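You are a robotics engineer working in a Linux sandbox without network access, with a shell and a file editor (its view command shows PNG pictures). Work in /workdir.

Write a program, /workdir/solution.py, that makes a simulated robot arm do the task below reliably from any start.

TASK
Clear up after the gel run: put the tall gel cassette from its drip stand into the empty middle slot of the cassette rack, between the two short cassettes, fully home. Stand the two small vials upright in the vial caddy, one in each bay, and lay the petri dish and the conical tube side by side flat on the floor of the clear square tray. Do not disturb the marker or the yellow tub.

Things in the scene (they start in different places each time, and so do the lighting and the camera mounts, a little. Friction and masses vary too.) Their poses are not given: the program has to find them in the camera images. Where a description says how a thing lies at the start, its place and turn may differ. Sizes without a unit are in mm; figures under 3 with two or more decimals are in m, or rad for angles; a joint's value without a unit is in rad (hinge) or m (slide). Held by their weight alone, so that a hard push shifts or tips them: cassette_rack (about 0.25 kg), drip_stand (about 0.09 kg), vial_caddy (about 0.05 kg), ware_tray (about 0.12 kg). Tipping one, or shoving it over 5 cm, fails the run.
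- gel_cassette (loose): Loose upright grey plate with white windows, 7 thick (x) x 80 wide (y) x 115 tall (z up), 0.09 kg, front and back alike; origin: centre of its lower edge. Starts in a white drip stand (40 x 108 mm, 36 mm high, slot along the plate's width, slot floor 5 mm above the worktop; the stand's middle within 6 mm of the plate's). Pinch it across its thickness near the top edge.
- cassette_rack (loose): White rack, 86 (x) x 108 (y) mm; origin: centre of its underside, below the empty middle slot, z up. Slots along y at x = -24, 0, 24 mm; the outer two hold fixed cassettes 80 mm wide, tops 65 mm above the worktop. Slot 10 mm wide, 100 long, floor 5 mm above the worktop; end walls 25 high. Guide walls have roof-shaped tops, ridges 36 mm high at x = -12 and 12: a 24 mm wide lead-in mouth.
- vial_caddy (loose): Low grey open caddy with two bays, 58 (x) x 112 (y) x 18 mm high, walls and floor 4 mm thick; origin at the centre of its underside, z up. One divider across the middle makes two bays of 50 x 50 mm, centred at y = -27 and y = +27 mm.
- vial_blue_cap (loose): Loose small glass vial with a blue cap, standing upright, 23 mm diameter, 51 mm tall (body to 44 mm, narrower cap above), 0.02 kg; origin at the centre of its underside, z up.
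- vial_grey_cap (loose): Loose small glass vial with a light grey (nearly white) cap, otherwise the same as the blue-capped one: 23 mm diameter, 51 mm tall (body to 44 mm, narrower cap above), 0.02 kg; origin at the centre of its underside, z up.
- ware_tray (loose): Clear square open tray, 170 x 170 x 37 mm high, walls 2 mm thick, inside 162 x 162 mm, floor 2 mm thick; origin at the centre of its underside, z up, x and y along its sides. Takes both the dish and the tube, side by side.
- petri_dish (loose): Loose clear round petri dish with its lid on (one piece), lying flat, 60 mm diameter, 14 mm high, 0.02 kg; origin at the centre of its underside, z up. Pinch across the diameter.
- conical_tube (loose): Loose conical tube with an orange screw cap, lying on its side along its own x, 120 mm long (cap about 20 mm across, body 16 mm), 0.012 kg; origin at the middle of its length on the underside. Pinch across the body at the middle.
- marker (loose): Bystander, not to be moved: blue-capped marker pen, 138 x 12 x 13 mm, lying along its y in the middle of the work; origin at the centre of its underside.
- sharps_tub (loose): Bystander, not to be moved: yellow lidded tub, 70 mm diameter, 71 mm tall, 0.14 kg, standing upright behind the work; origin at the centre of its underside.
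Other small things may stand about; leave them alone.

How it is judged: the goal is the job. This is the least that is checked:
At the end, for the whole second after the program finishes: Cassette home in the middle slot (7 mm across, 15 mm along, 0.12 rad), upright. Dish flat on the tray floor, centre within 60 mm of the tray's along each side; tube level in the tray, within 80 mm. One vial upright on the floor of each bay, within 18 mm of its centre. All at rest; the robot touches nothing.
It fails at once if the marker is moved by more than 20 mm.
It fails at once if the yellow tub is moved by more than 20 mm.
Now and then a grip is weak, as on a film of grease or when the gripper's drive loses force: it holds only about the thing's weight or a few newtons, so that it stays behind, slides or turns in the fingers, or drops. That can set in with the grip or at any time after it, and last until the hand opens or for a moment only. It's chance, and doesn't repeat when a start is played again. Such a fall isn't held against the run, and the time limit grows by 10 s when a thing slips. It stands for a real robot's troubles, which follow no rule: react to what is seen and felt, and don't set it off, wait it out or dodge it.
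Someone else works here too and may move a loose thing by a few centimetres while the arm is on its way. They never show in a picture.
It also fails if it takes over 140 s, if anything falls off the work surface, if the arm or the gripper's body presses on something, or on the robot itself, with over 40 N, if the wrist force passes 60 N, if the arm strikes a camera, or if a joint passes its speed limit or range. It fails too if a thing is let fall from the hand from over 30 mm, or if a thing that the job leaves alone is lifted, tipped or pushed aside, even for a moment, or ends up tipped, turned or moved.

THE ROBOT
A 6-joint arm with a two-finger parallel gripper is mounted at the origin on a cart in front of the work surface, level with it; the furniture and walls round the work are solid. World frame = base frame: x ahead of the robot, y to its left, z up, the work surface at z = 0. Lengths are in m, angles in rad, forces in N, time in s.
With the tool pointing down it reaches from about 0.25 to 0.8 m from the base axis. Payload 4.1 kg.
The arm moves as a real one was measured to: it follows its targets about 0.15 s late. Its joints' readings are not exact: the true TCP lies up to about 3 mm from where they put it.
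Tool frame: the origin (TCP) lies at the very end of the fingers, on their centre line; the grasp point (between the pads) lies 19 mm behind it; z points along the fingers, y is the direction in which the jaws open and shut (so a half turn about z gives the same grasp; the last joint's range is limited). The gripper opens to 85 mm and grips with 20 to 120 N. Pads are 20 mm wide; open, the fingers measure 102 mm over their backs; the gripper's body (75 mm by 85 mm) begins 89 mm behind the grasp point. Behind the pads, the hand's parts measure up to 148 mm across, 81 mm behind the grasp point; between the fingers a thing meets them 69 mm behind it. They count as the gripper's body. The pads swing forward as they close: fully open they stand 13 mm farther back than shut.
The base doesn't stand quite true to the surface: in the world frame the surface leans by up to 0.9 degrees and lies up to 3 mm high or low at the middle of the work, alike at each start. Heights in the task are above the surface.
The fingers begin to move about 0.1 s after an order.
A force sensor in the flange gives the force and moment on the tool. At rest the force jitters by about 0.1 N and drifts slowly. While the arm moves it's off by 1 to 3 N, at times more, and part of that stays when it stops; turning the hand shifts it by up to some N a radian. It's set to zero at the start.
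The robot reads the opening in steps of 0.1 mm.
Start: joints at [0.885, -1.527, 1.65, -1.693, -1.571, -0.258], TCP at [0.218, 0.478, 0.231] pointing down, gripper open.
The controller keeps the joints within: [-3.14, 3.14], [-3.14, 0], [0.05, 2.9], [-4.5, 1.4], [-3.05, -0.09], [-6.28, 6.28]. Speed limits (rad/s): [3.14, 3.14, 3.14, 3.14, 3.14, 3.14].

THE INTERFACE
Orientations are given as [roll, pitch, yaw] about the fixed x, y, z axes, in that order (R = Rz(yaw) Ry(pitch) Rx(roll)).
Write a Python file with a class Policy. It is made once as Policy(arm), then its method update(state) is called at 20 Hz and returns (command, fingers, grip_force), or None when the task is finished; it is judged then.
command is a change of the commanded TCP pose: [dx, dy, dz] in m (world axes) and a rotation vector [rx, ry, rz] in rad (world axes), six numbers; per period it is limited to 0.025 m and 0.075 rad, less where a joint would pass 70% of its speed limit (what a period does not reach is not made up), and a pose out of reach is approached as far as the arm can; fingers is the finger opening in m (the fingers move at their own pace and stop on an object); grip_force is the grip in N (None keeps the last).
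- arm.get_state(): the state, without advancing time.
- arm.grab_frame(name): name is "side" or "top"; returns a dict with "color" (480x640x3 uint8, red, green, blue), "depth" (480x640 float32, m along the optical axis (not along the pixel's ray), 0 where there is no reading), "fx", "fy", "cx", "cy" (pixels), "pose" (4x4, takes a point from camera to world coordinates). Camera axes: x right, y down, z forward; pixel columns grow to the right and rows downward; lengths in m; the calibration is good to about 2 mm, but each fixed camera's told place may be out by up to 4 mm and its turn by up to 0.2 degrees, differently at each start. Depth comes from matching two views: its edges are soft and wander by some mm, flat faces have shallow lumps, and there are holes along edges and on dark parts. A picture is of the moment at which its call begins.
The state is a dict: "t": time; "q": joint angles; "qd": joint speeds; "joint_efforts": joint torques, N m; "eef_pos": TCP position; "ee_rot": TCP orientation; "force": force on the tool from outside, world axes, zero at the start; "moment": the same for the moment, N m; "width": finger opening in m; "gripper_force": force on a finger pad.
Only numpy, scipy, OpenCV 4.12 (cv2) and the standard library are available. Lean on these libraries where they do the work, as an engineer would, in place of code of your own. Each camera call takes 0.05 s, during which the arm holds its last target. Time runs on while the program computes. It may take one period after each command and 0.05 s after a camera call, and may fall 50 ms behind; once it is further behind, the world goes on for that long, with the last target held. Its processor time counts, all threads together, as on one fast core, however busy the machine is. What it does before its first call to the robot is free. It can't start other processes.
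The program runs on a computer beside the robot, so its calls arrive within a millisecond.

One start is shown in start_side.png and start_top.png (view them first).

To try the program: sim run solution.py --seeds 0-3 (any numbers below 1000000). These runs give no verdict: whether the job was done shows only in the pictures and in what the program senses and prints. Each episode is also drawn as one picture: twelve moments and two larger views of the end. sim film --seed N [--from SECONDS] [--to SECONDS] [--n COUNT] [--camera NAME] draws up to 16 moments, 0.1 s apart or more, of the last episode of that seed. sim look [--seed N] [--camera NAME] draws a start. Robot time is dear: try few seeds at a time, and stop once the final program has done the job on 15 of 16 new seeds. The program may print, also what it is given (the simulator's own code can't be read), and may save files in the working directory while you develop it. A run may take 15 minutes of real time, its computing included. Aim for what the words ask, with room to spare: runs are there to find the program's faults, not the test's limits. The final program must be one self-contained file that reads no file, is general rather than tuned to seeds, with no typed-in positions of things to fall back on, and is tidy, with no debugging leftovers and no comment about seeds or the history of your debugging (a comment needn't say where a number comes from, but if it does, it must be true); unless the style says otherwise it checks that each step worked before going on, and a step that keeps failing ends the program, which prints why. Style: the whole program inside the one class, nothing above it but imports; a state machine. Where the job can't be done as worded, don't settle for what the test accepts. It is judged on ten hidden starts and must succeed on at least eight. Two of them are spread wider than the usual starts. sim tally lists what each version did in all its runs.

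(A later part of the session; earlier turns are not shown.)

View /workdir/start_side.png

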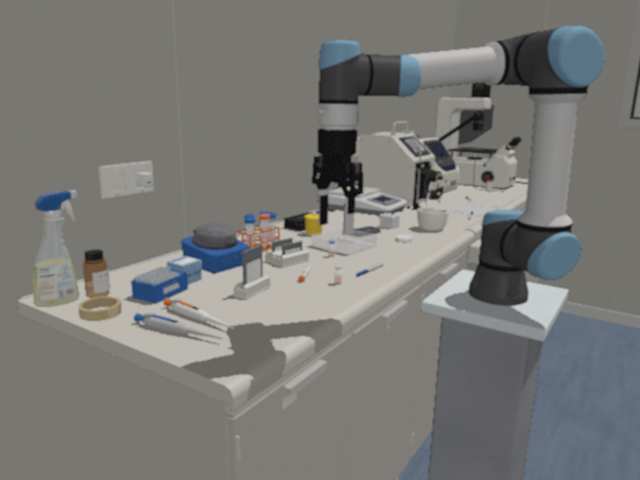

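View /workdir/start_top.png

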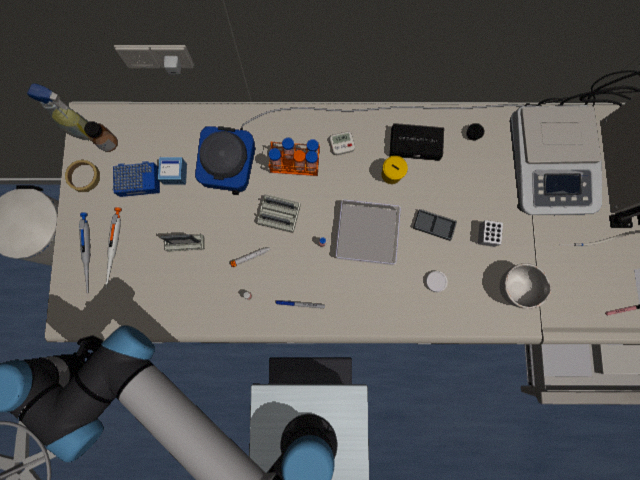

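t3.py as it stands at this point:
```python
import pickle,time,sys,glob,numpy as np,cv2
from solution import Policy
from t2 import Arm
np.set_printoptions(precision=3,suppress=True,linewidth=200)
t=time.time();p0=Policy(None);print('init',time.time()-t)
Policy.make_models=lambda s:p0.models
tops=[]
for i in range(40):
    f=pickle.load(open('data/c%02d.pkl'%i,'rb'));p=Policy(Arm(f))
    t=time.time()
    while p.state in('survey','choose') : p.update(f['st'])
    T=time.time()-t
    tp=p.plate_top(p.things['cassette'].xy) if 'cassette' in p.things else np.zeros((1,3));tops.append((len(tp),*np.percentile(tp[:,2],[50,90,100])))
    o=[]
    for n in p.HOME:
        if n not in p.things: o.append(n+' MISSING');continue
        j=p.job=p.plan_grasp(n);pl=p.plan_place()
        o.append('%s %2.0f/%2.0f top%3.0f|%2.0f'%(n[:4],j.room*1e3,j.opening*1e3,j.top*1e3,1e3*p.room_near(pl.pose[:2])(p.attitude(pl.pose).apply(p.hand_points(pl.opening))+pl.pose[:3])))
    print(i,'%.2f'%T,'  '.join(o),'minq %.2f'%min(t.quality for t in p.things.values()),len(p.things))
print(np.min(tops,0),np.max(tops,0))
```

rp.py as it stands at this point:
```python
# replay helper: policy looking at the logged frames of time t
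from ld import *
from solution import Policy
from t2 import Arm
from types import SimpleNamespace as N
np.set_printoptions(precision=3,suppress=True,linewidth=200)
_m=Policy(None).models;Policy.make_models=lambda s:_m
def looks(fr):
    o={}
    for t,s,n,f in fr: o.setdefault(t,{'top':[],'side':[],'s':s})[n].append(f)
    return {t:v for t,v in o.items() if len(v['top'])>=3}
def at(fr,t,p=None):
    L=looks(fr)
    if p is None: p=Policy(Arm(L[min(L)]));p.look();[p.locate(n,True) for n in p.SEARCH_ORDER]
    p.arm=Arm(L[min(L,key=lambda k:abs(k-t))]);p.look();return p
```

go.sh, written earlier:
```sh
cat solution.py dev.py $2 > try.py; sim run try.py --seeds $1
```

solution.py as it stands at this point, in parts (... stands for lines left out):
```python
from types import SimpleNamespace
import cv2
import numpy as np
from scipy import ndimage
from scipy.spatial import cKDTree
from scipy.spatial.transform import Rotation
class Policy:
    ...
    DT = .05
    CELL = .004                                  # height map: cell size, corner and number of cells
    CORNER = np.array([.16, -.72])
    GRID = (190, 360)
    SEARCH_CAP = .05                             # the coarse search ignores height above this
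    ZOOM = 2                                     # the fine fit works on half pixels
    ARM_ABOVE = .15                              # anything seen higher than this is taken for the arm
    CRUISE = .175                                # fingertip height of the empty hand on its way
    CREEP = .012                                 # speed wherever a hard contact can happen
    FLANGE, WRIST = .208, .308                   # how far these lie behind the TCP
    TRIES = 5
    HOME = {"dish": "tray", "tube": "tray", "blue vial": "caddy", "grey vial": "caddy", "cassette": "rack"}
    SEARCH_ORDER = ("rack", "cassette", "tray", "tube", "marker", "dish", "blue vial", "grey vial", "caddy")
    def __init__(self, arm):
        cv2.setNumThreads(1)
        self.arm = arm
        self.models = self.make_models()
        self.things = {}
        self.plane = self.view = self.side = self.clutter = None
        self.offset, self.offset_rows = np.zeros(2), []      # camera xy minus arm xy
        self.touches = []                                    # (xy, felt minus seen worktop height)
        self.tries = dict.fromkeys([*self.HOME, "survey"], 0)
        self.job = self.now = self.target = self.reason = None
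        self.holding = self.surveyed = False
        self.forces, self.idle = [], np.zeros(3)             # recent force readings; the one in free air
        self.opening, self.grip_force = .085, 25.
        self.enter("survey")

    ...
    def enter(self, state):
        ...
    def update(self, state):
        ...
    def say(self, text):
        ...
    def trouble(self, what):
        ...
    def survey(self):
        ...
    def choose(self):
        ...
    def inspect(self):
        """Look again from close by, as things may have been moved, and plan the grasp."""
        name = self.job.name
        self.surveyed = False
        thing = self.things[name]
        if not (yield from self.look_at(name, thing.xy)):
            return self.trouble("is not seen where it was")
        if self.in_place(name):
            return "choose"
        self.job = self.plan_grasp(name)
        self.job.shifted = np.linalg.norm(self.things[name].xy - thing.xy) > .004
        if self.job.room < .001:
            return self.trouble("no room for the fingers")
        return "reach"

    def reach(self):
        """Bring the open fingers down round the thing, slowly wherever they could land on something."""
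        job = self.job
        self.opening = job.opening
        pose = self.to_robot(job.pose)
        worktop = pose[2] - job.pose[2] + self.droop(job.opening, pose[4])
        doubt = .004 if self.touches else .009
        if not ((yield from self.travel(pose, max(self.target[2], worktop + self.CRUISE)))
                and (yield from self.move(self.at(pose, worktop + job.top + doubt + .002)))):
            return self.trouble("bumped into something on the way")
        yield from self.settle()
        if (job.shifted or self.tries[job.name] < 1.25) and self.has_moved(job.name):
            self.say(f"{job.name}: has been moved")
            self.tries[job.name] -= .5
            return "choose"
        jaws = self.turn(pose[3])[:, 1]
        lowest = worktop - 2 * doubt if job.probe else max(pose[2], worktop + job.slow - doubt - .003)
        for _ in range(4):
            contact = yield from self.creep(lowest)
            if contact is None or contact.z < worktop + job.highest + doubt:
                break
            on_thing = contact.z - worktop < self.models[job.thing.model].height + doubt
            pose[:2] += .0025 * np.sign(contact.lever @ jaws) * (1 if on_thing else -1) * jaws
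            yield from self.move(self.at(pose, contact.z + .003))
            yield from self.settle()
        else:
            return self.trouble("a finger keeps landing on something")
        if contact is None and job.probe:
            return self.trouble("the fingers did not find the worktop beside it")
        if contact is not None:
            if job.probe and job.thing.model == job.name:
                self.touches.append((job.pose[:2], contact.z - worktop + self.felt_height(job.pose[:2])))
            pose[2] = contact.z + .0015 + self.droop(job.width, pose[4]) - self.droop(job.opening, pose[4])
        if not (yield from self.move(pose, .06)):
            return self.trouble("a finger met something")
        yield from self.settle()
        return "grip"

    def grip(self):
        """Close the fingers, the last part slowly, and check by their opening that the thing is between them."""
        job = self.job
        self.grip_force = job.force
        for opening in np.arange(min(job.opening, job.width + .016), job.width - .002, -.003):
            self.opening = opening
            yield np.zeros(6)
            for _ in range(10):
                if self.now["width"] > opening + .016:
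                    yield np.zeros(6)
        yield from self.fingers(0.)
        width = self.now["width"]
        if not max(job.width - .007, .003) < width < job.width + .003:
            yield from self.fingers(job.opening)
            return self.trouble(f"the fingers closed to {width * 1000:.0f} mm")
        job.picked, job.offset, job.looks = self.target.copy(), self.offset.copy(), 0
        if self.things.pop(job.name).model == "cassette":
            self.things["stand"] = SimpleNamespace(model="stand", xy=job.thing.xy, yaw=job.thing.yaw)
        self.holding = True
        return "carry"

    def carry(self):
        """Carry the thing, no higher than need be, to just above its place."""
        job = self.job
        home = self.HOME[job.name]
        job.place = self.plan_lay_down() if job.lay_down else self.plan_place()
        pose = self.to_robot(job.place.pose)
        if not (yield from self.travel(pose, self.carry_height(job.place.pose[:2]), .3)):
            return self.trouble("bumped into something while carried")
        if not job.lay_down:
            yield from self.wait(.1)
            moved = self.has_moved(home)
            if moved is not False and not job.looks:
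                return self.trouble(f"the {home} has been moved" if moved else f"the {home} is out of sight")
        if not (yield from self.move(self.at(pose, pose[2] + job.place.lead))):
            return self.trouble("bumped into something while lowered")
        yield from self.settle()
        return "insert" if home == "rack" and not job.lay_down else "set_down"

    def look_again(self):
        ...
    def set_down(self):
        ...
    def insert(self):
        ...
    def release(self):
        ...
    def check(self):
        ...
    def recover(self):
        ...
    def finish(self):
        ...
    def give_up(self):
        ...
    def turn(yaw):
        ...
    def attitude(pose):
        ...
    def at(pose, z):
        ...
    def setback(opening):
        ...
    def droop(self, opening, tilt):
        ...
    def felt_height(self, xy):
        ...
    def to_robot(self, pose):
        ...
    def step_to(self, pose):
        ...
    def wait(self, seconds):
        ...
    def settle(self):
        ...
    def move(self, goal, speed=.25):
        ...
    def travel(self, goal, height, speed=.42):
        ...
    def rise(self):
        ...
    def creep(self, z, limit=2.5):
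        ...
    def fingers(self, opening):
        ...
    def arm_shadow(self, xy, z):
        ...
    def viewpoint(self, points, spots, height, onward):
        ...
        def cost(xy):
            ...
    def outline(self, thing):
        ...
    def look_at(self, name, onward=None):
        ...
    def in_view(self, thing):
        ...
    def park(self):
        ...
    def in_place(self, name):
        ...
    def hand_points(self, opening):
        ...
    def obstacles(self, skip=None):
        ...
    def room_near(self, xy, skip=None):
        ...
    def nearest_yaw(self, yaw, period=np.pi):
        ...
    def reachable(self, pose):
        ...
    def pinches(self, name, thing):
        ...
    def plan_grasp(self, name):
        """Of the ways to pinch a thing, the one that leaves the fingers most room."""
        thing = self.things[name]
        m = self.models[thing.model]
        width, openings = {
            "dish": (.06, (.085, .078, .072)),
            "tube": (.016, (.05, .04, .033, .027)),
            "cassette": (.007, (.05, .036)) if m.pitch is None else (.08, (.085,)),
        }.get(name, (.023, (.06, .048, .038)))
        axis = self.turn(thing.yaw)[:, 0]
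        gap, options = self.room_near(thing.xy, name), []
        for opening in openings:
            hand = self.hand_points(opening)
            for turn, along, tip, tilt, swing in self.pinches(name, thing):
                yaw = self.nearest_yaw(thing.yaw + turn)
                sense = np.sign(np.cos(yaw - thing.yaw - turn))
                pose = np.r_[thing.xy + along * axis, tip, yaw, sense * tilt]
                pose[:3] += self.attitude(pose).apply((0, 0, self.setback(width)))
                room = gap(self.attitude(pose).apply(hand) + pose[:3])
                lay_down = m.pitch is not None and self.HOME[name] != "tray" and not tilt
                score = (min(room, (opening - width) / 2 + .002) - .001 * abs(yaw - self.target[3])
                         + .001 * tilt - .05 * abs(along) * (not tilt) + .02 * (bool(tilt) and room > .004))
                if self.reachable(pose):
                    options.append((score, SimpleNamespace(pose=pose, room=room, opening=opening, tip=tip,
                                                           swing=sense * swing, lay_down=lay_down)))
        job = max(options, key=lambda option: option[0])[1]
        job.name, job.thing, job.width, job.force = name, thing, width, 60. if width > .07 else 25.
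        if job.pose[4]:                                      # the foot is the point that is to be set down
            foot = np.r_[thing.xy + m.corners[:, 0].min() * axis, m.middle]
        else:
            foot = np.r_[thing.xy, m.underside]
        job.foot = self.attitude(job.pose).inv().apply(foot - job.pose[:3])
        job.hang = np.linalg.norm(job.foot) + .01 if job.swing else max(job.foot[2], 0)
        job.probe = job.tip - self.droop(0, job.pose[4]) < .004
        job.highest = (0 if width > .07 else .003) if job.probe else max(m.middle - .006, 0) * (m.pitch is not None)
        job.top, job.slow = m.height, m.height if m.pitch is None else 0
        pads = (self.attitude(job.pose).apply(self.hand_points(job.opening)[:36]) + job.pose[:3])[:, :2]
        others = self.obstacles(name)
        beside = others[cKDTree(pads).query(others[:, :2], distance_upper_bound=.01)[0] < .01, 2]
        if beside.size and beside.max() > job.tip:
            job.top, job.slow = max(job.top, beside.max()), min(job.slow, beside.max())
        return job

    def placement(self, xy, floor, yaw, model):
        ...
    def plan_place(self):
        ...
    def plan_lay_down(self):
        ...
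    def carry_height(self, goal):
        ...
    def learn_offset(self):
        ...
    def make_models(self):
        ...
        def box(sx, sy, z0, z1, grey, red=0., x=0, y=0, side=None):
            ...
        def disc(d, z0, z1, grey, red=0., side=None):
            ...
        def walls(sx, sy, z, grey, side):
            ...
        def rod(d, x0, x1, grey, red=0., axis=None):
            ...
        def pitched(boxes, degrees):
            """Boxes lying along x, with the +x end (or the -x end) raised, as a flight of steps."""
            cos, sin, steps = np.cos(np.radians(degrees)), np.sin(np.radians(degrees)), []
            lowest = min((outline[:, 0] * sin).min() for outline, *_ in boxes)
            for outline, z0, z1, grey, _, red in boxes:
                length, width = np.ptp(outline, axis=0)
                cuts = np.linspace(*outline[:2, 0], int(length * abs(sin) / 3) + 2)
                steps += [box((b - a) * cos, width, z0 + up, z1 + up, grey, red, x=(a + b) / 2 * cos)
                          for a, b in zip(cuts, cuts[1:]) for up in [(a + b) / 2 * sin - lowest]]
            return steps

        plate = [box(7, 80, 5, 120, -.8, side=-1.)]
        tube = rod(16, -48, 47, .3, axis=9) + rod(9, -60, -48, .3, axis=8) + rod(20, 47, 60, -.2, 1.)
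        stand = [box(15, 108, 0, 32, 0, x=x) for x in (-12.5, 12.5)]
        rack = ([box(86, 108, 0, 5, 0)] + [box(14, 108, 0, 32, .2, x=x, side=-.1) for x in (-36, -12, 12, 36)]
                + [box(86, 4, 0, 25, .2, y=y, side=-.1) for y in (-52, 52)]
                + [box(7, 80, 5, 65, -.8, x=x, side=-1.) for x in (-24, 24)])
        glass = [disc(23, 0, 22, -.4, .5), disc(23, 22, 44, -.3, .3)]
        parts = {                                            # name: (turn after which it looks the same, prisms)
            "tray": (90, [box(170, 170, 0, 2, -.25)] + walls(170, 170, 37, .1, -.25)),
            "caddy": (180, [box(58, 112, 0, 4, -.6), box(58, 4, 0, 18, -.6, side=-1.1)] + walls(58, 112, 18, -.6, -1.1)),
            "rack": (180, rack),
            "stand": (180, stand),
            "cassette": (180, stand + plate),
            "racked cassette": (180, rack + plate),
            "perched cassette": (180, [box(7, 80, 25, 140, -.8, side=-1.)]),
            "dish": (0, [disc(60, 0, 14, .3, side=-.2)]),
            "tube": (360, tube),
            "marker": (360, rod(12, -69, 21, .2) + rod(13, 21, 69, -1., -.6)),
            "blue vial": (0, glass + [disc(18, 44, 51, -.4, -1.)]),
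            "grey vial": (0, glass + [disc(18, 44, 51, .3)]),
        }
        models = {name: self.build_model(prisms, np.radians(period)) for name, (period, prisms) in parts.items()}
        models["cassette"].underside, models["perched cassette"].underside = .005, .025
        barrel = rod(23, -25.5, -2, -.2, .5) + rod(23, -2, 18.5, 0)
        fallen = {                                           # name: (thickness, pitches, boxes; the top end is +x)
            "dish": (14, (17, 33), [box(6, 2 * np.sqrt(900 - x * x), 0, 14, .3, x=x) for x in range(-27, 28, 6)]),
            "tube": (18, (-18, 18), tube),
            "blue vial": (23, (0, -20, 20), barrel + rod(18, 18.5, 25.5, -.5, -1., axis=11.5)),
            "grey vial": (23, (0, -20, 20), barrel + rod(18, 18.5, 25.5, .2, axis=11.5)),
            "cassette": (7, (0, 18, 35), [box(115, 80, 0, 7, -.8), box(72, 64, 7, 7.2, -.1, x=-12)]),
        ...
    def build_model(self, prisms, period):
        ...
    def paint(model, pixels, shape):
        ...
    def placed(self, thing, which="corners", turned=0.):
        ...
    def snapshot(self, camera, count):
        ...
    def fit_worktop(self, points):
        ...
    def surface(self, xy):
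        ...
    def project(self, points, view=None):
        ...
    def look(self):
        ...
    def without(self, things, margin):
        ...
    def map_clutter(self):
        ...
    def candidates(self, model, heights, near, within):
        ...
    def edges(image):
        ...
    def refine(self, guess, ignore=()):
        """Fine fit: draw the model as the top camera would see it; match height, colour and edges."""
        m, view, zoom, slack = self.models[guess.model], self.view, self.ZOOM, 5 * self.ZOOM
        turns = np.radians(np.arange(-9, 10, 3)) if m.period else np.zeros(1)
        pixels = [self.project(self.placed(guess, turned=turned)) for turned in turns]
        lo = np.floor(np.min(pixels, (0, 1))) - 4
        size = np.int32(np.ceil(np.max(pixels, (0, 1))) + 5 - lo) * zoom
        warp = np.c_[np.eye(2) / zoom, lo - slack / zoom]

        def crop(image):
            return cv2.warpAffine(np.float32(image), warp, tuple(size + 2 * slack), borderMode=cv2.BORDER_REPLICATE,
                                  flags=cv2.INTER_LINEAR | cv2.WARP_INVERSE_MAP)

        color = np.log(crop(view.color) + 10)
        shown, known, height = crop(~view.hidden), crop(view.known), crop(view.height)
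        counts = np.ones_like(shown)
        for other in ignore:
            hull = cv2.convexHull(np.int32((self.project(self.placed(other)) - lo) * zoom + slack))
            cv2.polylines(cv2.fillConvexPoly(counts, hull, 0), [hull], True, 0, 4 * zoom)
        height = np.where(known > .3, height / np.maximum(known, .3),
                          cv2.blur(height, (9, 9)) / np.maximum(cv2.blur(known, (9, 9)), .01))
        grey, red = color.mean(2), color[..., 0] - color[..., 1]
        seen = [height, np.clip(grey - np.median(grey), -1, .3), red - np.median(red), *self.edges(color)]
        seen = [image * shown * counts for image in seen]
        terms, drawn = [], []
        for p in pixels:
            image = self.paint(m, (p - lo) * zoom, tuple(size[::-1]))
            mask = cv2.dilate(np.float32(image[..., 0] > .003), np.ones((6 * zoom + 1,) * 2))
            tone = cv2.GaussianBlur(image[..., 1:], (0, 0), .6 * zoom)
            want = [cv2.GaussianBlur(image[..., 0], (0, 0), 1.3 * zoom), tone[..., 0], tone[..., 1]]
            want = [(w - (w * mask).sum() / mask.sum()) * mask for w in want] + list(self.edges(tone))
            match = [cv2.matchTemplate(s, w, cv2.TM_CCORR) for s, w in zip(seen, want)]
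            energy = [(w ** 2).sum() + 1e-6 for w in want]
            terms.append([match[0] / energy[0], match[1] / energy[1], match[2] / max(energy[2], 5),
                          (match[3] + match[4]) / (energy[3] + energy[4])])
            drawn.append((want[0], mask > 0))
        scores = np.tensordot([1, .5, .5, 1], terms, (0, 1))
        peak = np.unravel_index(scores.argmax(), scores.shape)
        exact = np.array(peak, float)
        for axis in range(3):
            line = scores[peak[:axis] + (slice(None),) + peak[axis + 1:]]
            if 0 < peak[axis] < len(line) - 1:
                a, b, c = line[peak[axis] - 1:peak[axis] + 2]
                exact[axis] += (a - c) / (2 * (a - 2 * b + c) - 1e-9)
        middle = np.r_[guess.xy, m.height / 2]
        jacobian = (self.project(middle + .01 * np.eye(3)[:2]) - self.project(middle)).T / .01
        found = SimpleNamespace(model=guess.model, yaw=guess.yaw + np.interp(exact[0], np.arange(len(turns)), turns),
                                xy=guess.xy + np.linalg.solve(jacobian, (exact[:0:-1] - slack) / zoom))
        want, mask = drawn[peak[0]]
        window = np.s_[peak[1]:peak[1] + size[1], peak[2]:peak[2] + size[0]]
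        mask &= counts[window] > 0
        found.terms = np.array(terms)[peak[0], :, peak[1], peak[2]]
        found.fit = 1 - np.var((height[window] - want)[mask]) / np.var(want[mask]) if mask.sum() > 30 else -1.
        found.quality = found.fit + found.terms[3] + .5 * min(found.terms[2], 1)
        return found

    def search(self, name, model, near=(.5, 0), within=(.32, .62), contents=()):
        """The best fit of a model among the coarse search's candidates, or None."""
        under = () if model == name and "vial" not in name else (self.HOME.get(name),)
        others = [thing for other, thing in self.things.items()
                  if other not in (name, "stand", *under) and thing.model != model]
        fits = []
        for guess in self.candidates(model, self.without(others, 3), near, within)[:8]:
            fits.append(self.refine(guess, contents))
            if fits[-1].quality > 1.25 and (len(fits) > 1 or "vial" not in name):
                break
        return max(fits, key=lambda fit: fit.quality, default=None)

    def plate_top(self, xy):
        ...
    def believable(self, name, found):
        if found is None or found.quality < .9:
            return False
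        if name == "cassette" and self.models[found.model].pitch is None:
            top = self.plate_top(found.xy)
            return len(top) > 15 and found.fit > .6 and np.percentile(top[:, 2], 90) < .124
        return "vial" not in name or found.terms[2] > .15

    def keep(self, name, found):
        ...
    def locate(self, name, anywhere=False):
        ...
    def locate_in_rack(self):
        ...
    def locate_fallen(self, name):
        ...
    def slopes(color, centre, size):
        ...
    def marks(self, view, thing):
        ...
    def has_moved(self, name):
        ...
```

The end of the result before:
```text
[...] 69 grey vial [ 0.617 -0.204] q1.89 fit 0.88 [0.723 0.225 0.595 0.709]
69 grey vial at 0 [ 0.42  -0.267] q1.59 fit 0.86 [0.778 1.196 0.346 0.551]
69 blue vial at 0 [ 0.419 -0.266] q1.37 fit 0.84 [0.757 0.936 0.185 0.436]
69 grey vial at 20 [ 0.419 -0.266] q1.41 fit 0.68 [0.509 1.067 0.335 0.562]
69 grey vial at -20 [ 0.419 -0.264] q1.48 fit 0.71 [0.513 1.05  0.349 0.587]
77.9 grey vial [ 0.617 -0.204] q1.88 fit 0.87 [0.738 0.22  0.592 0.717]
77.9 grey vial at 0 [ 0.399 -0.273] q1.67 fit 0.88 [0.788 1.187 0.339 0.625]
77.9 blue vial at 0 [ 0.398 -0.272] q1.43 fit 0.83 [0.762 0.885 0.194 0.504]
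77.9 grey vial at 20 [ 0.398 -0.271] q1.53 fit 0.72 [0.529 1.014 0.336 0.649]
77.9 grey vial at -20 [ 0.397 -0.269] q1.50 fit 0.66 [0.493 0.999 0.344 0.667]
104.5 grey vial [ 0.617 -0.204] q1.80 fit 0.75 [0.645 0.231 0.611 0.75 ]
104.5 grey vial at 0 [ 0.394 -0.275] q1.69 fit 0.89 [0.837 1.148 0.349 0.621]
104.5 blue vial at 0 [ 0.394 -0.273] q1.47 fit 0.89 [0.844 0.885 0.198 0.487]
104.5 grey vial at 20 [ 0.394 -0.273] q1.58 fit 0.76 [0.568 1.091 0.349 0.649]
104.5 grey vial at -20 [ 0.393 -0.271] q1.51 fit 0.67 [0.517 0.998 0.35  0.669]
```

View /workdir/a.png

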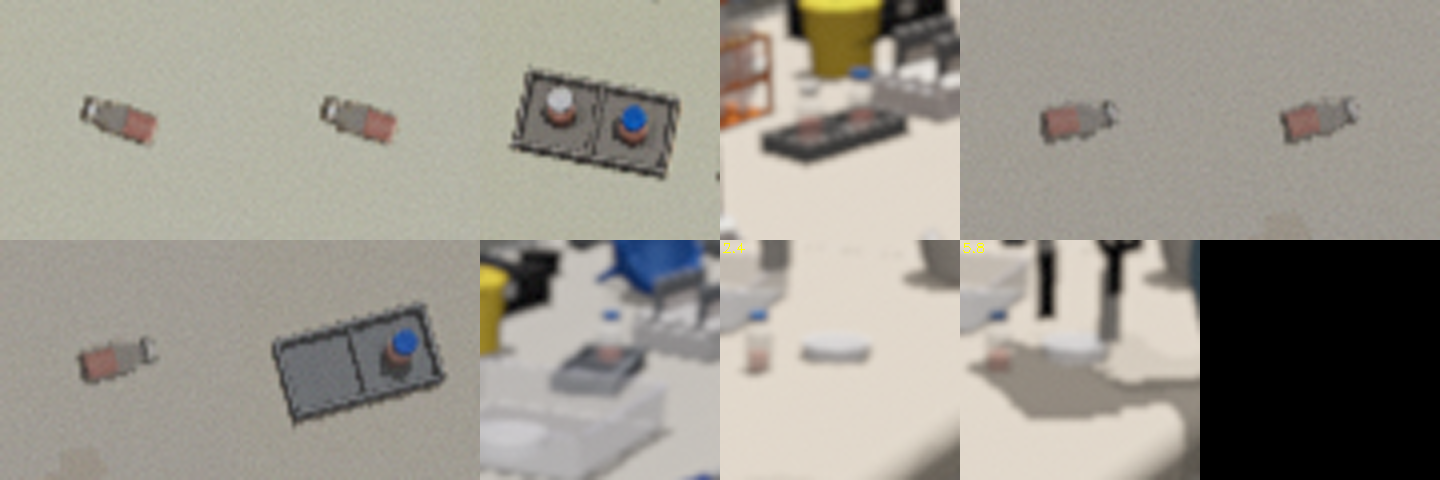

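```bash
cd /workdir; python3 - <<'E'
s=open('solution.py').read()
def R(a,b):
    global s
    assert s.count(a)==1,(s.count(a),a)
    s=s.replace(a,b)
R('''        return "vial" not in name or found.terms[2] > .15
''','''        if found.model == name and name in self.HOME and not (found.fit > .4 and .5 < found.terms[0] < 1.45):
            return False
        return "vial" not in name or found.terms[2] > .15
''')
R('''        self.job.shifted = np.linalg.norm(self.things[name].xy - thing.xy) > .004
''','''        self.job.watch = self.alarm != name or np.linalg.norm(self.things[name].xy - thing.xy) > .004
        self.alarm = None
''')
R('''        if (job.shifted or self.tries[job.name] < 1.25) and self.has_moved(job.name):
            self.say(f"{job.name}: has been moved")
''','''        if job.watch and self.has_moved(job.name):
            self.say(f"{job.name}: seems to have been moved")
            self.alarm = job.name
''')
R("self.job = self.now = self.target = self.reason = None","self.job = self.now = self.target = self.reason = self.alarm = None")
open('solution.py','w').write(s)
E
python3 t3.py | grep -E "MISS|^\["
(echo 'HOMES={"dish":"tray","cassette":"rack"}'; sed 's/self.dn=getattr(self,.dn.,\[\])/self.dn=getattr(self,"dn",["dish"])/' x2.py) > x3.py; touch verb;  bash go.sh 7-7 x3.py | cut -c1-200 | grep -vE "loc (tray|caddy|marker|blue|grey|tube|dish)"; rm verb
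```

```text
[31.     0.076  0.084  0.086] [208.      0.095   0.108   0.113]
seed 7: ran (75.63 s, 15.83 s of it while the program computed)
  peaks (forces smoothed over 0.04 s; joint_speed as a share of its limit): {'wrist_N': 36.55, 'joint_speed': 0.55}
  printed:
       0.1 s        loc rack [ 0.529 -0.222] yaw 164.1 d None q 1.63 fit 0.87
       0.1 s        loc cassette [0.666 0.019] yaw 171.5 d None q 1.87 fit 0.96
       0.1 s     -> choose w85.0 gf0.0
       0.1 s     -> inspect w85.0 gf0.0
       2.2 s        loc cassette [0.667 0.019] yaw 171.6 d [0.3 0.2] q 1.81 fit 0.93
       2.2 s        loc rack [ 0.529 -0.222] yaw 163.8 d [0.1 0. ] q 1.65 fit 0.89
       2.2 s     -> reach w85.0 gf0.0
       4.6 s        moved? dish True
       4.6 s  dish: seems to have been moved
       4.6 s     -> choose w85.0 gf0.0
       4.6 s     -> inspect w85.0 gf0.0
       6.5 s        loc cassette [0.666 0.019] yaw 171.8 d [-0.1 -0. ] q 1.82 fit 0.93
       6.5 s        loc rack [ 0.529 -0.222] yaw 163.9 d [0.  0.1] q 1.65 fit 0.88
       6.5 s     -> reach w85.0 gf0.0
      11.0 s        creep: (11.1, array([-4.9,  0.4, 12.4]), array([-0.006, -0.017]), -0.198)
      11.4 s     -> grip w85.0 gf0.0
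      12.1 s     -> carry w58.0 gf24.6
      14.7 s     -> set_down w57.8 gf26.9
      16.7 s        creep: (0.4, array([-3.1, -1.5, 13.7]), array([-0.046, -0.005]), 0.015)
      16.8 s     -> release w57.8 gf26.9
      18.4 s     -> check w76.0 gf0.0
      19.8 s  dish: in place
      19.8 s        offset [1.331 0.131] touches [1.099] placed-err [1.874 0.186]
      19.8 s     -> choose w76.0 gf0.0
      19.8 s     -> inspect w76.0 gf0.0
      20.9 s        loc cassette [0.667 0.019] yaw 170.6 d [ 0.2 -0.1] q 1.82 fit 0.95
      20.9 s     -> reach w76.0 gf0.0
      24.0 s        creep: None
      24.9 s     -> grip w50.0 gf0.0
      25.6 s     -> carry w5.8 gf26.7
      28.9 s        creep: (7.1, array([-1.4,  1.7, 11.4]), array([-0.009, -0.003]), 0.006)
      31.7 s     -> recover w80.0 gf0.0
      32.4 s     -> survey w80.0 gf0.0
      34.5 s        loc rack [ 0.529 -0.222] yaw 164.0 d [0.  0.1] q 1.64 fit 0.88
      34.5 s        fallen cassette ('cassette at 0', array([0.477, 0.052]), 8, np.float32(0.95026565), np.float32(0.46153408), array([1.045, 0.447, 0.   , 0.489], dtype=float32))
      34.5 s     -> choose w80.0 gf0.0
      34.5 s     -> inspect w80.0 gf0.0
      37.1 s        loc rack [ 0.529 -0.221] yaw 164.2 d [-0.1  0.3] q 1.65 fit 0.90
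      37.1 s  cassette: is not seen where it was
      37.1 s     -> recover w80.0 gf0.0
      37.9 s     -> survey w80.0 gf0.0
      39.0 s        loc rack [ 0.529 -0.222] yaw 164.0 d [ 0.1 -0.4] q 1.65 fit 0.89
      39.0 s        fallen cassette None
      39.0 s  cannot find the cassette
      39.0 s     -> survey w80.0 gf0.0
      40.7 s        loc rack [ 0.529 -0.222] yaw 164.0 d [0. 0.] q 1.66 fit 0.90
      40.7 s        fallen cassette ('cassette at 0', array([0.477, 0.052]), 8, np.float32(0.91200817), np.float32(0.42048448), array([1.002, 0.446, 0.   , 0.492], dtype=float32))
      40.7 s     -> choose w80.0 gf0.0
      40.7 s     -> inspect w80.0 gf0.0
      42.9 s        loc cassette at 0 [0.476 0.052] yaw 187.4 d [-0.7 -0.2] q 1.01 fit 0.40
      42.9 s        loc rack [ 0.529 -0.222] yaw 164.0 d [-0.   0.1] q 1.64 fit 0.88
      42.9 s     -> reach w80.0 gf0.0
      48.2 s        creep: (0.2, array([-9.4,  1.6, 21.1]), array([-0.032, -0.038]), -0.644)
      48.4 s     -> grip w85.0 gf0.0
      48.9 s     -> carry w74.4 gf74.7
      48.9 s     !! grip (74.4, 75) -> (76.5, 47) in carry
      49.0 s     !! grip (76.5, 47) -> (79.5, 5) in carry
      49.1 s     !! grip (79.5, 5) -> (71.1, 0) in carry
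      49.2 s     !! grip (71.1, 0) -> (60.4, 0) in carry
      49.2 s     !! grip (60.4, 0) -> (49.1, 0) in carry
      49.3 s  cassette: slipped out of the fingers
      49.3 s     -> recover w37.5 gf0.0
      50.5 s     -> survey w0.0 gf0.0
      52.6 s        loc rack [ 0.529 -0.222] yaw 164.1 d [-0. -0.] q 1.65 fit 0.89
      52.6 s        fallen cassette None
      52.6 s  cannot find the cassette
      52.6 s     -> survey w0.0 gf0.0
      54.4 s        loc rack [ 0.529 -0.222] yaw 164.0 d [-0.1  0. ] q 1.66 fit 0.90
      54.4 s        fallen cassette None
      54.4 s  cannot find the cassette
      54.4 s     -> survey w0.0 gf0.0
      59.2 s        loc rack [ 0.529 -0.222] yaw 163.9 d [ 0.  -0.2] q 1.63 fit 0.88
      59.2 s        fallen cassette ('cassette at 0', array([0.477, 0.053]), 8, np.float32(0.90808475), np.float32(0.4231307), array([0.887, 0.447, 0.   , 0.485], dtype=float32))
      59.2 s     -> choose w0.0 gf0.0
      59.2 s     -> inspect w0.0 gf0.0
      61.5 s        loc rack [ 0.529 -0.222] yaw 163.9 d [-0.1  0.2] q 1.67 fit 0.90
      61.5 s  cassette: is not seen where it was
      61.5 s     -> recover w0.0 gf0.0
      62.2 s     -> survey w0.0 gf0.0
      62.6 s        loc rack [ 0.529 -0.222] yaw 163.9 d [ 0.  -0.1] q 1.66 fit 0.91
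      62.6 s        fallen cassette None
      62.6 s  cannot find the cassette
      62.6 s     -> survey w0.0 gf0.0
      64.6 s        loc rack [ 0.529 -0.222] yaw 164.0 d [0. 0.] q 1.64 fit 0.88
      64.6 s        fallen cassette None
      64.6 s  cannot find the cassette
      64.6 s     -> survey w0.0 gf0.0
      69.5 s        loc rack [ 0.529 -0.222] yaw 163.9 d [ 0.1 -0.1] q 1.65 fit 0.89
      69.5 s        fallen cassette ('cassette at 0', array([0.477, 0.053]), 8, np.float32(0.9520131), np.float32(0.4709152), array([0.986, 0.448, 0.   , 0.481], dtype=float32))
      69.5 s     -> choose w0.0 gf0.0
      69.5 s     -> inspect w0.0 gf0.0
      71.9 s        loc rack [ 0.529 -0.222] yaw 164.0 d [-0. -0.] q 1.68 fit 0.92
      71.9 s  cassette: is not seen where it was
      71.9 s     -> recover w0.0 gf0.0
      72.6 s     -> survey w0.0 gf0.0
      73.7 s        loc rack [ 0.529 -0.222] yaw 164.0 d [-0.   0.2] q 1.61 fit 0.84
      73.7 s        loc cassette at 0 [0.476 0.053] yaw 187.3 d [-0.7  0.3] q 1.06 fit 0.45
      73.7 s     -> choose w0.0 gf0.0
      73.7 s     -> give_up w0.0 gf0.0
      73.7 s  giving up; not in place: cassette; last trouble: cassette: is not seen where it was
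    tag 0.353_1.328
seed 7 drawn, picture: /workdir/pics/film_52_7.png
1 run
```

```bash
cd /workdir; python3 - <<'E'
from rp import *
log,fr=load('0.353_1.328')
show(log,47.6,49.4)
p=at(fr,42.9);p.things['stand']=p.things.pop('cassette');p.things['stand'].model='stand'
f=p.search('cassette','cassette at 0');print(f)
im=p.view.color.astype('u1');c=np.round(p.project(np.r_[f.xy,0])).astype(int);R=30;z=10
t=cv2.resize(cv2.getRectSubPix(im,(2*R,2*R),tuple(c-.5)),None,fx=z,fy=z,interpolation=cv2.INTER_CUBIC)[...,::-1].copy()
t0=t.copy()
m=p.models[f.model];px=p.project(p.placed(f))
for a,b in zip(np.r_[0,m.ends],m.ends): cv2.polylines(t,[np.int32(((px[a:b]-c+R+.5)*z-.5)*16)],True,(0,255,0),1,cv2.LINE_AA,4)
h=cv2.resize(cv2.applyColorMap(np.clip((cv2.getRectSubPix(p.view.height,(2*R,2*R),tuple(c-.5))+.005)/.025*255,0,255).astype('u1'),cv2.COLORMAP_TURBO),None,fx=z,fy=z,interpolation=0)
sheet([t0,t,h],3)
E
```

View /workdir/a.png

```text
47.63 reach    [474.663  51.731 -10.347] [474.648  51.722  -8.028] F [-3.86   0.338 -0.224] M [-0.549  9.755 -3.699] w 85.0 gf 0.0
47.68 reach    [474.663  51.731 -10.947] [474.662  51.727  -8.62 ] F [-3.961  0.049  0.454] M [-0.185 10.696 -4.6  ] w 85.0 gf 0.0
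47.73 reach    [474.663  51.731 -11.547] [474.652  51.727  -9.226] F [-3.69  -0.142  0.264] M [-1.137  8.569 -2.875] w 85.0 gf 0.0
47.78 reach    [474.663  51.731 -12.147] [474.654  51.724  -9.825] F [-4.2   -0.196  0.277] M [-1.992  9.569 -4.317] w 85.0 gf 0.0
47.83 reach    [474.663  51.731 -12.747] [474.655  51.73  -10.427] F [-4.029 -0.067  0.142] M [-0.519  9.878 -4.048] w 85.0 gf 0.0
47.88 reach    [474.663  51.731 -13.347] [474.663  51.723 -11.013] F [-4.047  0.052  0.178] M [ 0.443 10.718 -3.814] w 85.0 gf 0.0
47.93 reach    [474.663  51.731 -13.947] [474.663  51.723 -11.616] F [-4.616 -0.131  0.627] M [-1.14  10.499 -3.602] w 85.0 gf 0.0
47.98 reach    [474.663  51.731 -14.547] [474.657  51.729 -12.216] F [-4.668 -0.01   0.776] M [-2.262 13.218 -3.672] w 85.0 gf 0.4
48.03 reach    [474.663  51.731  -8.569] [474.785  51.535 -12.569] F [-13.316   1.263  20.866] M [-52.392 265.048 -42.803] w 85.0 gf 10.1
48.08 reach    [474.663  51.731 -10.569] [474.891  51.445 -12.724] F [-19.089   3.416  32.08 ] M [-46.644 429.017 -68.362] w 85.0 gf 16.0
48.13 reach    [474.663  51.731 -10.569] [474.687  51.654 -12.212] F [-5.032  1.107  0.283] M [24.194 26.533 -5.329] w 85.0 gf 0.3
48.18 reach    [474.663  51.731 -10.569] [474.738  51.746 -11.368] F [-4.365  0.22   0.147] M [ 0.979 10.177 -4.137] w 85.0 gf 0.0
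48.23 reach    [474.663  51.731  -9.924] [474.745  51.73  -10.928] F [-4.444  0.149 -0.224] M [-1.229 10.067 -4.842] w 85.0 gf 0.0
48.28 reach    [474.663  51.731  -9.278] [474.725  51.719 -10.718] F [-4.111 -0.247 -0.254] M [-0.378 10.603 -4.373] w 85.0 gf 0.0
48.33 reach    [474.663  51.731  -9.278] [474.659  51.729 -10.541] F [-4.183  0.108 -0.609] M [ 0.523  9.959 -4.112] w 85.0 gf 0.0
48.38 reach    [474.663  51.731  -9.278] [474.634  51.724 -10.194] F [-3.812  0.136 -0.212] M [ 0.     9.097 -4.354] w 85.0 gf 0.0
48.43 grip     [474.663  51.731  -9.278] [474.668  51.727  -9.807] F [-3.973  0.005 -0.211] M [ 0.122 10.253 -4.769] w 85.0 gf 0.0
48.48 grip     [474.663  51.731  -9.278] [474.668  51.727  -9.565] F [-4.248  0.087 -0.214] M [ 0.264  9.503 -4.148] w 85.0 gf 0.0
48.53 grip     [474.663  51.731  -9.278] [474.675  51.722  -9.427] F [-3.754  0.019 -0.59 ] M [ 0.084  9.316 -4.529] w 85.0 gf 0.0
48.58 grip     [474.663  51.731  -9.278] [474.689  51.714  -9.349] F [-4.259  0.066 -0.401] M [ 0.016  9.782 -3.482] w 85.0 gf 0.0
48.63 grip     [474.663  51.731  -9.278] [474.655  51.73   -9.322] F [-4.278  0.024 -0.423] M [-0.627  9.308 -4.836] w 82.1 gf 0.0
48.68 grip     [474.663  51.731  -9.278] [474.762  51.694  -9.18 ] F [-6.523  0.452  8.308] M [12.329 82.096 -4.093] w 79.3 gf 9.2
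48.73 grip     [474.663  51.731  -9.278] [475.798  51.558  -7.969] F [-12.908   1.594  36.627] M [ 63.318 292.573  -3.705] w 75.6 gf 58.9
48.78 grip     [474.663  51.731  -9.278] [475.896  51.576  -7.82 ] F [-11.666   0.474  30.233] M [ 42.843 227.452  -3.818] w 75.5 gf 60.2
48.83 grip     [474.663  51.731  -9.278] [475.897  51.58   -7.815] F [-11.276   0.637  30.087] M [ 43.866 225.516  -3.068] w 75.5 gf 60.2
48.88 carry    [474.663  51.731  -7.479] [475.774  51.591  -8.085] F [-3.366 -0.564 11.636] M [ -0.595 -19.675  -5.464] w 74.4 gf 74.7
48.93 carry    [474.663  51.731  -2.354] [475.588  51.59   -8.332] F [-4.839 -0.764 -2.35 ] M [-0.406 11.884 -4.392] w 76.5 gf 47.2
48.98 carry    [474.663  51.731   5.315] [474.703  51.73   -8.699] F [-4.005 -0.099 -1.103] M [ 3.162  7.121 -3.686] w 79.5 gf 5.3
49.03 carry    [474.663  51.731  14.362] [474.477  51.728  -7.394] F [-3.966 -0.543 -1.735] M [-6.592  7.553 -3.712] w 79.5 gf 5.0
49.08 carry    [474.663  51.731  23.409] [474.365  51.731  -4.074] F [-4.169 -0.543 -2.152] M [-10.164   9.463  -3.718] w 79.5 gf 3.0
49.13 carry    [474.663  51.731  31.079] [474.415  51.729   1.356] F [-4.188 -0.623 -1.15 ] M [ 0.581 10.507 -4.097] w 71.1 gf 0.0
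49.18 carry    [474.663  51.731  36.203] [474.537  51.717   8.35 ] F [-4.097  0.025 -1.154] M [ 0.093  9.356 -3.231] w 60.4 gf 0.0
49.23 carry    [474.663  51.731  38.003] [474.745  51.691  16.112] F [-4.389  0.493 -0.655] M [-0.004 10.853 -4.061] w 49.1 gf 0.0
49.28 recover  [474.663  51.731  38.003] [474.921  51.684  23.508] F [-4.332  0.179 -0.182] M [ 0.441  9.729 -4.414] w 37.5 gf 0.0
49.33 recover  [474.663  51.731  38.003] [475.068  51.671  29.482] F [-4.053 -0.516  0.36 ] M [-0.773 10.075 -3.301] w 25.4 gf 0.0
49.38 recover  [474.663  51.731  38.003] [475.073  51.668  33.431] F [-3.512 -0.212  0.727] M [ 0.472  8.056 -3.609] w 13.2 gf 0.0
namespace(model='cassette at 0', yaw=np.float64(3.271106575488613), xy=array([0.476, 0.052]), terms=array([1.058, 0.581, 0.   , 0.61 ], dtype=float32), fit=np.float32(0.39571863), quality=np.float32(1.0061085))
```

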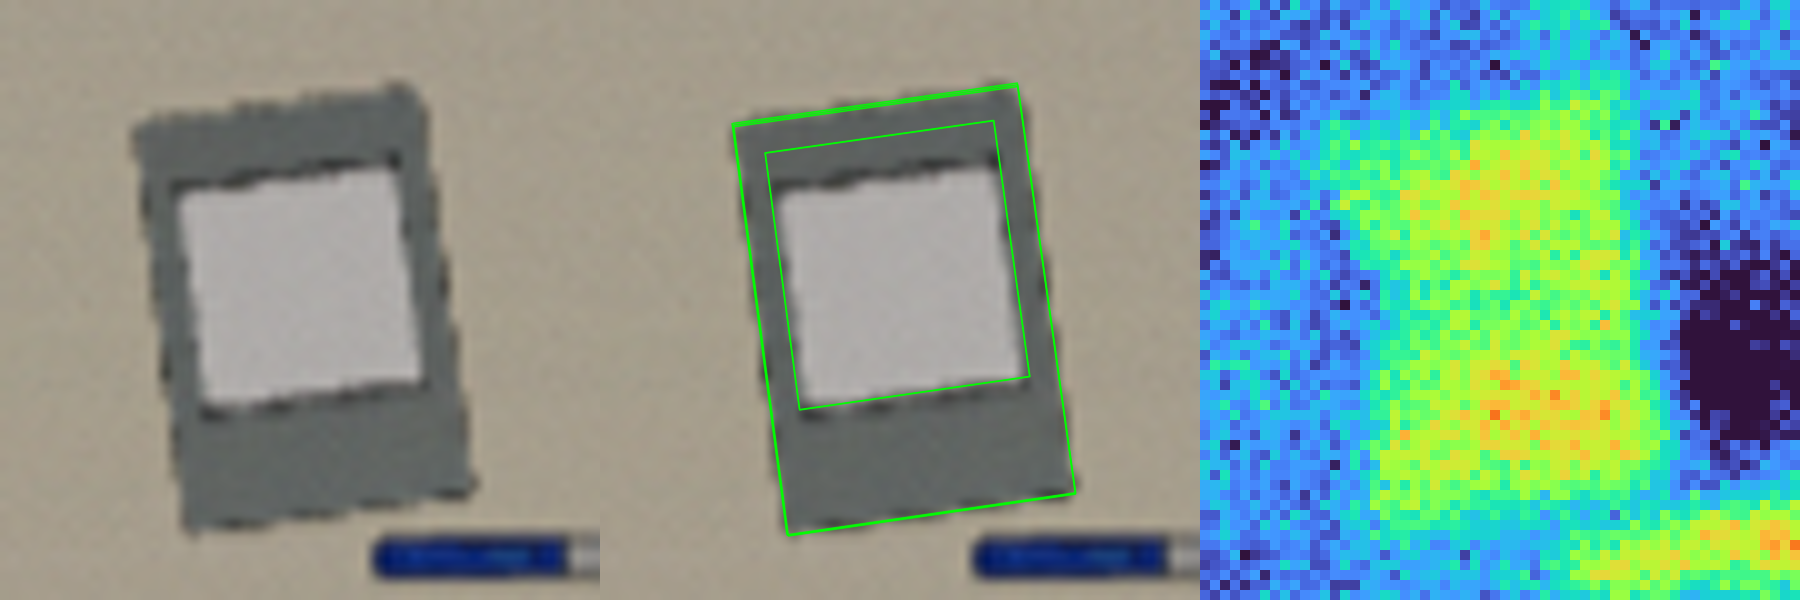

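```bash
cd /workdir; python3 - <<'E'
s=open('solution.py').read()
def R(a,b):
    global s
    assert s.count(a)==1,(s.count(a),a)
    s=s.replace(a,b)
R("[box(115, 80, 0, 7, -.8), box(72, 64, 7, 7.2, -.1, x=-12)]","[box(115, 80, 0, 7, -.55), box(61, 62, 7, 7.2, .05, x=-8)]")
R('''            fits.append(self.refine(guess, contents))
''','''            fits.append(self.refine(guess, contents))
            if model == "cassette at 0":                     # only its window tells which end is which
                guess.yaw += np.pi
                fits.append(self.refine(guess, contents))
''')
R("if fits[-1].quality > 1.25 and (len(fits) > 1 or \"vial\" not in name):","if max(fit.quality for fit in fits) > 1.35 and (len(fits) > 1 or \"vial\" not in name):")
R("        found.quality = found.fit + found.terms[3] + .5 * min(found.terms[2], 1)\n","        found.quality = found.fit + found.terms[3] + .5 * min(found.terms[2 if m.height > .01 else 1], 1)\n")
R("job.name, job.thing, job.width, job.force = name, thing, width, 60. if width > .07 else 25.","job.name, job.thing, job.width = name, thing, width")
R("        self.grip_force = job.force\n","        self.grip_force = self.GRIP\n")
R("self.opening, self.grip_force = .085, 25.","self.opening, self.grip_force = .085, self.GRIP")
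R("    TRIES = 5\n","    GRIP = 25.                                   # light, so that a held thing slides before forces get high\n    TRIES = 5\n")
R('''        if not job.lay_down:
            yield from self.wait(.1)
''','''        if job.width > .07 and not job.lay_down:             # a plate held by its edges pivots easily
            self.grip_force = 2 * self.GRIP
        if not job.lay_down:
            yield from self.wait(.1)
''')
open('solution.py','w').write(s)
E
python3 - <<'E'
from rp import *
log,fr=load('0.353_1.328')
for t in (34.5,37.1,39,52.6):
  p=at(fr,t);p.things['stand']=p.things.pop('cassette');p.things['stand'].model='stand'
  for m in ('cassette at 0','cassette at 18','cassette at 35','cassette'):
    f=p.search('cassette',m);print(t,m,f.xy,f.yaw,'q%.2f fit %.2f'%(f.quality,f.fit),f.terms)
    if m=='cassette at 0': f.yaw+=np.pi;f=p.refine(f);print('  flip',f.quality,f.terms)
E
bash go.sh 7-8 x3.py | cut -c1-200
```

```text
34.5 cassette at 0 [0.475 0.052] 3.271974905015285 q1.65 fit 0.46 [1.043 0.843 0.    0.771]
  flip 1.3329167 [1.048 0.632 0.    0.563]
34.5 cassette at 18 [ 0.573 -0.529] 1.5051447176931274 q0.38 fit 0.17 [1.018 0.668 0.    0.208]
34.5 cassette at 35 [ 0.571 -0.53 ] 1.5160066934417535 q0.77 fit 0.58 [0.636 0.168 0.    0.194]
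34.5 cassette [ 0.374 -0.586] 0.15707963267948966 q0.63 fit 0.26 [0.371 0.426 0.    0.365]
37.1 cassette at 0 [0.475 0.052] 3.2723549971611656 q1.54 fit 0.34 [0.975 0.835 0.    0.776]
  flip 1.2277851 [0.984 0.626 0.    0.564]
37.1 cassette at 18 [ 0.577 -0.49 ] 4.62048489708718 q0.64 fit 0.45 [1.143 0.277 0.    0.199]
37.1 cassette at 35 [ 0.571 -0.53 ] 1.5124892000600954 q0.80 fit 0.61 [0.648 0.167 0.    0.192]
37.1 cassette [0.658 0.03 ] 2.960068043352773 q0.61 fit 0.34 [0.223 0.02  0.    0.276]
39 cassette at 0 [0.475 0.052] 3.2704905575088867 q1.55 fit 0.38 [1.054 0.833 0.    0.749]
  flip 1.2552922 [1.061 0.632 0.    0.568]
39 cassette at 18 [0.633 0.007] -0.010730080104888365 q0.55 fit 0.44 [0.607 0.049 0.    0.112]
39 cassette at 35 [ 0.574 -0.49 ] 4.627794643428068 q0.79 fit 0.61 [0.622 0.14  0.    0.186]
39 cassette [0.658 0.029] 2.950610956214603 q0.61 fit 0.34 [0.224 0.019 0.    0.264]
52.6 cassette at 0 [0.475 0.053] 3.2689663765808454 q1.60 fit 0.40 [1.172 0.84  0.    0.785]
  flip 1.278572 [1.181 0.631 0.    0.568]
52.6 cassette at 18 [0.637 0.034] -0.057588294523537566 q0.53 fit 0.45 [0.622 0.049 0.    0.08 ]
52.6 cassette at 35 [ 0.57  -0.518] 1.413716694115407 q0.72 fit 0.52 [0.575 0.364 0.    0.197]
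52.6 cassette [0.658 0.03 ] 2.950769263206994 q0.63 fit 0.36 [0.239 0.02  0.    0.266]
seed 7: ran (78.69 s, 2.64 s of it while the program computed)
  peaks (forces smoothed over 0.04 s; joint_speed as a share of its limit): {'wrist_N': 28.18, 'joint_speed': 0.55}
  printed:
       4.5 s        moved? dish True
       4.5 s  dish: seems to have been moved
      16.6 s        creep: (0.4, array([-3.3, -1.7, 13.6]), array([-0.048, -0.001]), 0.007)
      19.8 s  dish: in place
      19.8 s        offset [ 1.711 -0.417] touches [1.098] placed-err [ 1.744 -1.241]
      28.8 s        creep: (7.1, array([-0.8,  1.8, 11.2]), array([-0.02 , -0.007]), 0.001)
      34.4 s        fallen cassette ('cassette at 0', array([0.475, 0.051]), 189, np.float32(1.4434562), np.float32(0.24336338), array([1.066, 0.844, 0.   , 0.778], dtype=float32))
      42.7 s     !! grip (78.1, 25) -> (77.6, 31) in carry
      48.3 s        creep: (1.5, array([-2.9,  1. , 10.1]), array([-0.062, -0.017]), -0.059)
      65.5 s     !! grip (77.4, 26) -> (74.1, 63) in carry
      72.1 s        creep: (2.1, array([0.3, 1.3, 5.7]), array([ 0.066, -0.047]), 0.121)
      77.4 s  done: everything is in place
    tag 0.353_1.328
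seed 8: ran (50.51 s, 1.81 s of it while the program computed)
  peaks (forces smoothed over 0.04 s; joint_speed as a share of its limit): {'wrist_N': 20.73, 'joint_speed': 0.43}; upsets: ['cassette_rack was moved 16 mm at 10.6 s']
  printed:
       5.7 s        moved? dish None
      10.8 s        moved? tray None
      10.8 s  dish: the tray is out of sight
      12.6 s        loc rack [0.613 0.147] yaw 22.5 d [ 8.7 13.6] q 1.57 fit 0.90
      17.0 s        creep: (0.7, array([-2.7,  1. , 10. ]), array([-0.044,  0.01 ]), -0.026)
      20.2 s  dish: in place
      20.2 s        offset [0. 0.] touches [5.16] placed-err [0.302 0.076]
      26.1 s     !! grip (5.8, 27) -> (6.7, 6) in carry
      26.4 s  cassette: slipped out of the fingers
      45.2 s        creep: (-0.9, array([-0.8, -0.4,  9.1]), array([-0.004,  0.001]), -0.006)
      49.2 s  done: everything is in place
    tag 0.326_1.349
seed 7 drawn, picture: /workdir/pics/film_54_7.png
seed 8 drawn, picture: /workdir/pics/film_54_8.png
2 run
```

View /workdir/pics/film_54_7.png

```bash
cd /workdir; cat > x4.py <<'E'
_B2=Policy
class Policy(_B2):
    HOME={"cassette":"rack"}
    def plan_place(self):
        p=super().plan_place()
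        k=int(self.view.pose[0,3]*1e5)%1
        e=ERR
        p.pose[:2]+=self.turn(self.things['rack'].yaw)@e[:2];p.pose[3]+=e[2]
        return p
E
i=12; for e in "0.006,0,0" "-0.005,0.003,0.06" "0.001,0.014,0"; do (echo "ERR=np.array([$e])"; cat x4.py) > x3.py; echo $e; bash go.sh $i-$i x3.py | cut -c1-200 | grep -v -e drawn -e " run"; i=$((i+1)); done
```

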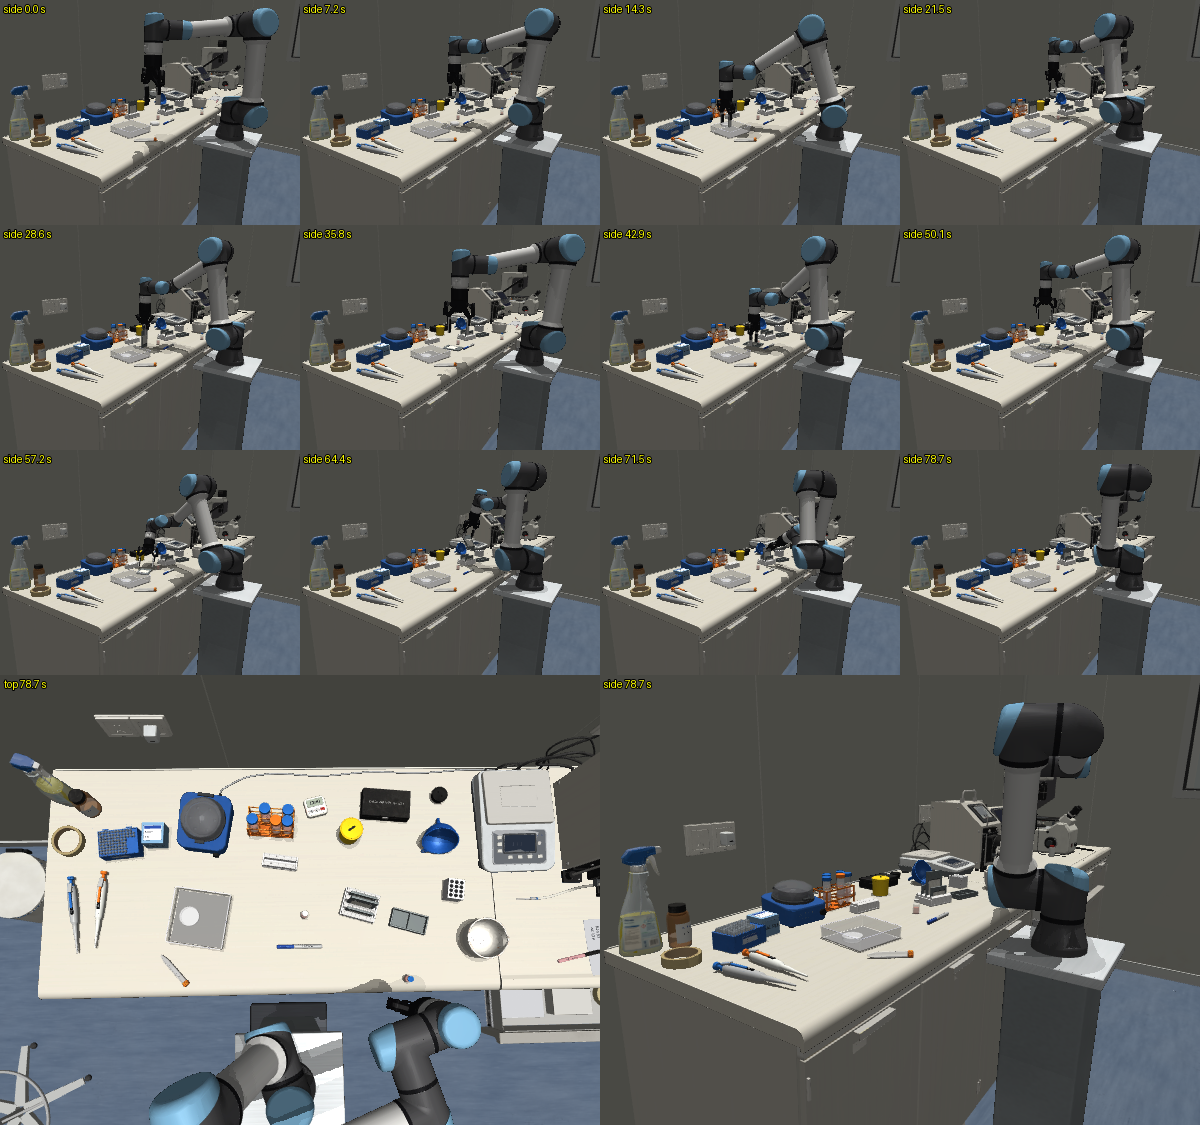

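```text
0.006,0,0
seed 12: ran (24.67 s, 1.17 s of it while the program computed)
  peaks (forces smoothed over 0.04 s; joint_speed as a share of its limit): {'wrist_N': 7.59, 'joint_speed': 0.44}
  printed:
      15.1 s        creep: (32.0, array([0.1, 0.8, 5.4]), array([-0.012,  0.019]), -0.014)
      16.4 s        creep: (27.2, array([ 1. , -0.6,  2.6]), array([0.009, 0.052]), 0.027)
      19.6 s        creep: (1.4, array([-0.5,  1.3,  5.9]), array([-0.022,  0.01 ]), -0.005)
      23.4 s  done: everything is in place
    tag 0.333_1.361
-0.005,0.003,0.06
seed 13: ran (25.68 s, 1.28 s of it while the program computed)
  peaks (forces smoothed over 0.04 s; joint_speed as a share of its limit): {'wrist_N': 12.77, 'joint_speed': 0.44}; upsets: ['cassette_rack was moved 32 mm at 3.0 s']
  printed:
      10.5 s        creep: (59.8, array([-1.3,  1. ,  9. ]), array([-0.019, -0.012]), -0.04)
      10.5 s  cassette: landed on top of something
      12.1 s        loc rack [0.585 0.114] yaw 168.5 d [-17.2 -26.6] q 1.63 fit 0.94
      20.3 s        creep: (-0.2, array([-3. ,  0.7, 11.4]), array([-0.018,  0.003]), 0.019)
      24.4 s  done: everything is in place
    tag 0.351_1.337
0.001,0.014,0
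seed 14: ran (25.92 s, 1.52 s of it while the program computed)
  peaks (forces smoothed over 0.04 s; joint_speed as a share of its limit): {'wrist_N': 7.98, 'joint_speed': 0.46}
  printed:
      18.3 s        creep: (20.5, array([ 0.2, -1.5,  5.4]), array([-0.013,  0.019]), 0.042)
      20.9 s        creep: (0.7, array([-0.1, -0.6,  8.2]), array([-0.021, -0.005]), -0.002)
      24.6 s  done: everything is in place
    tag 0.327_1.329
```

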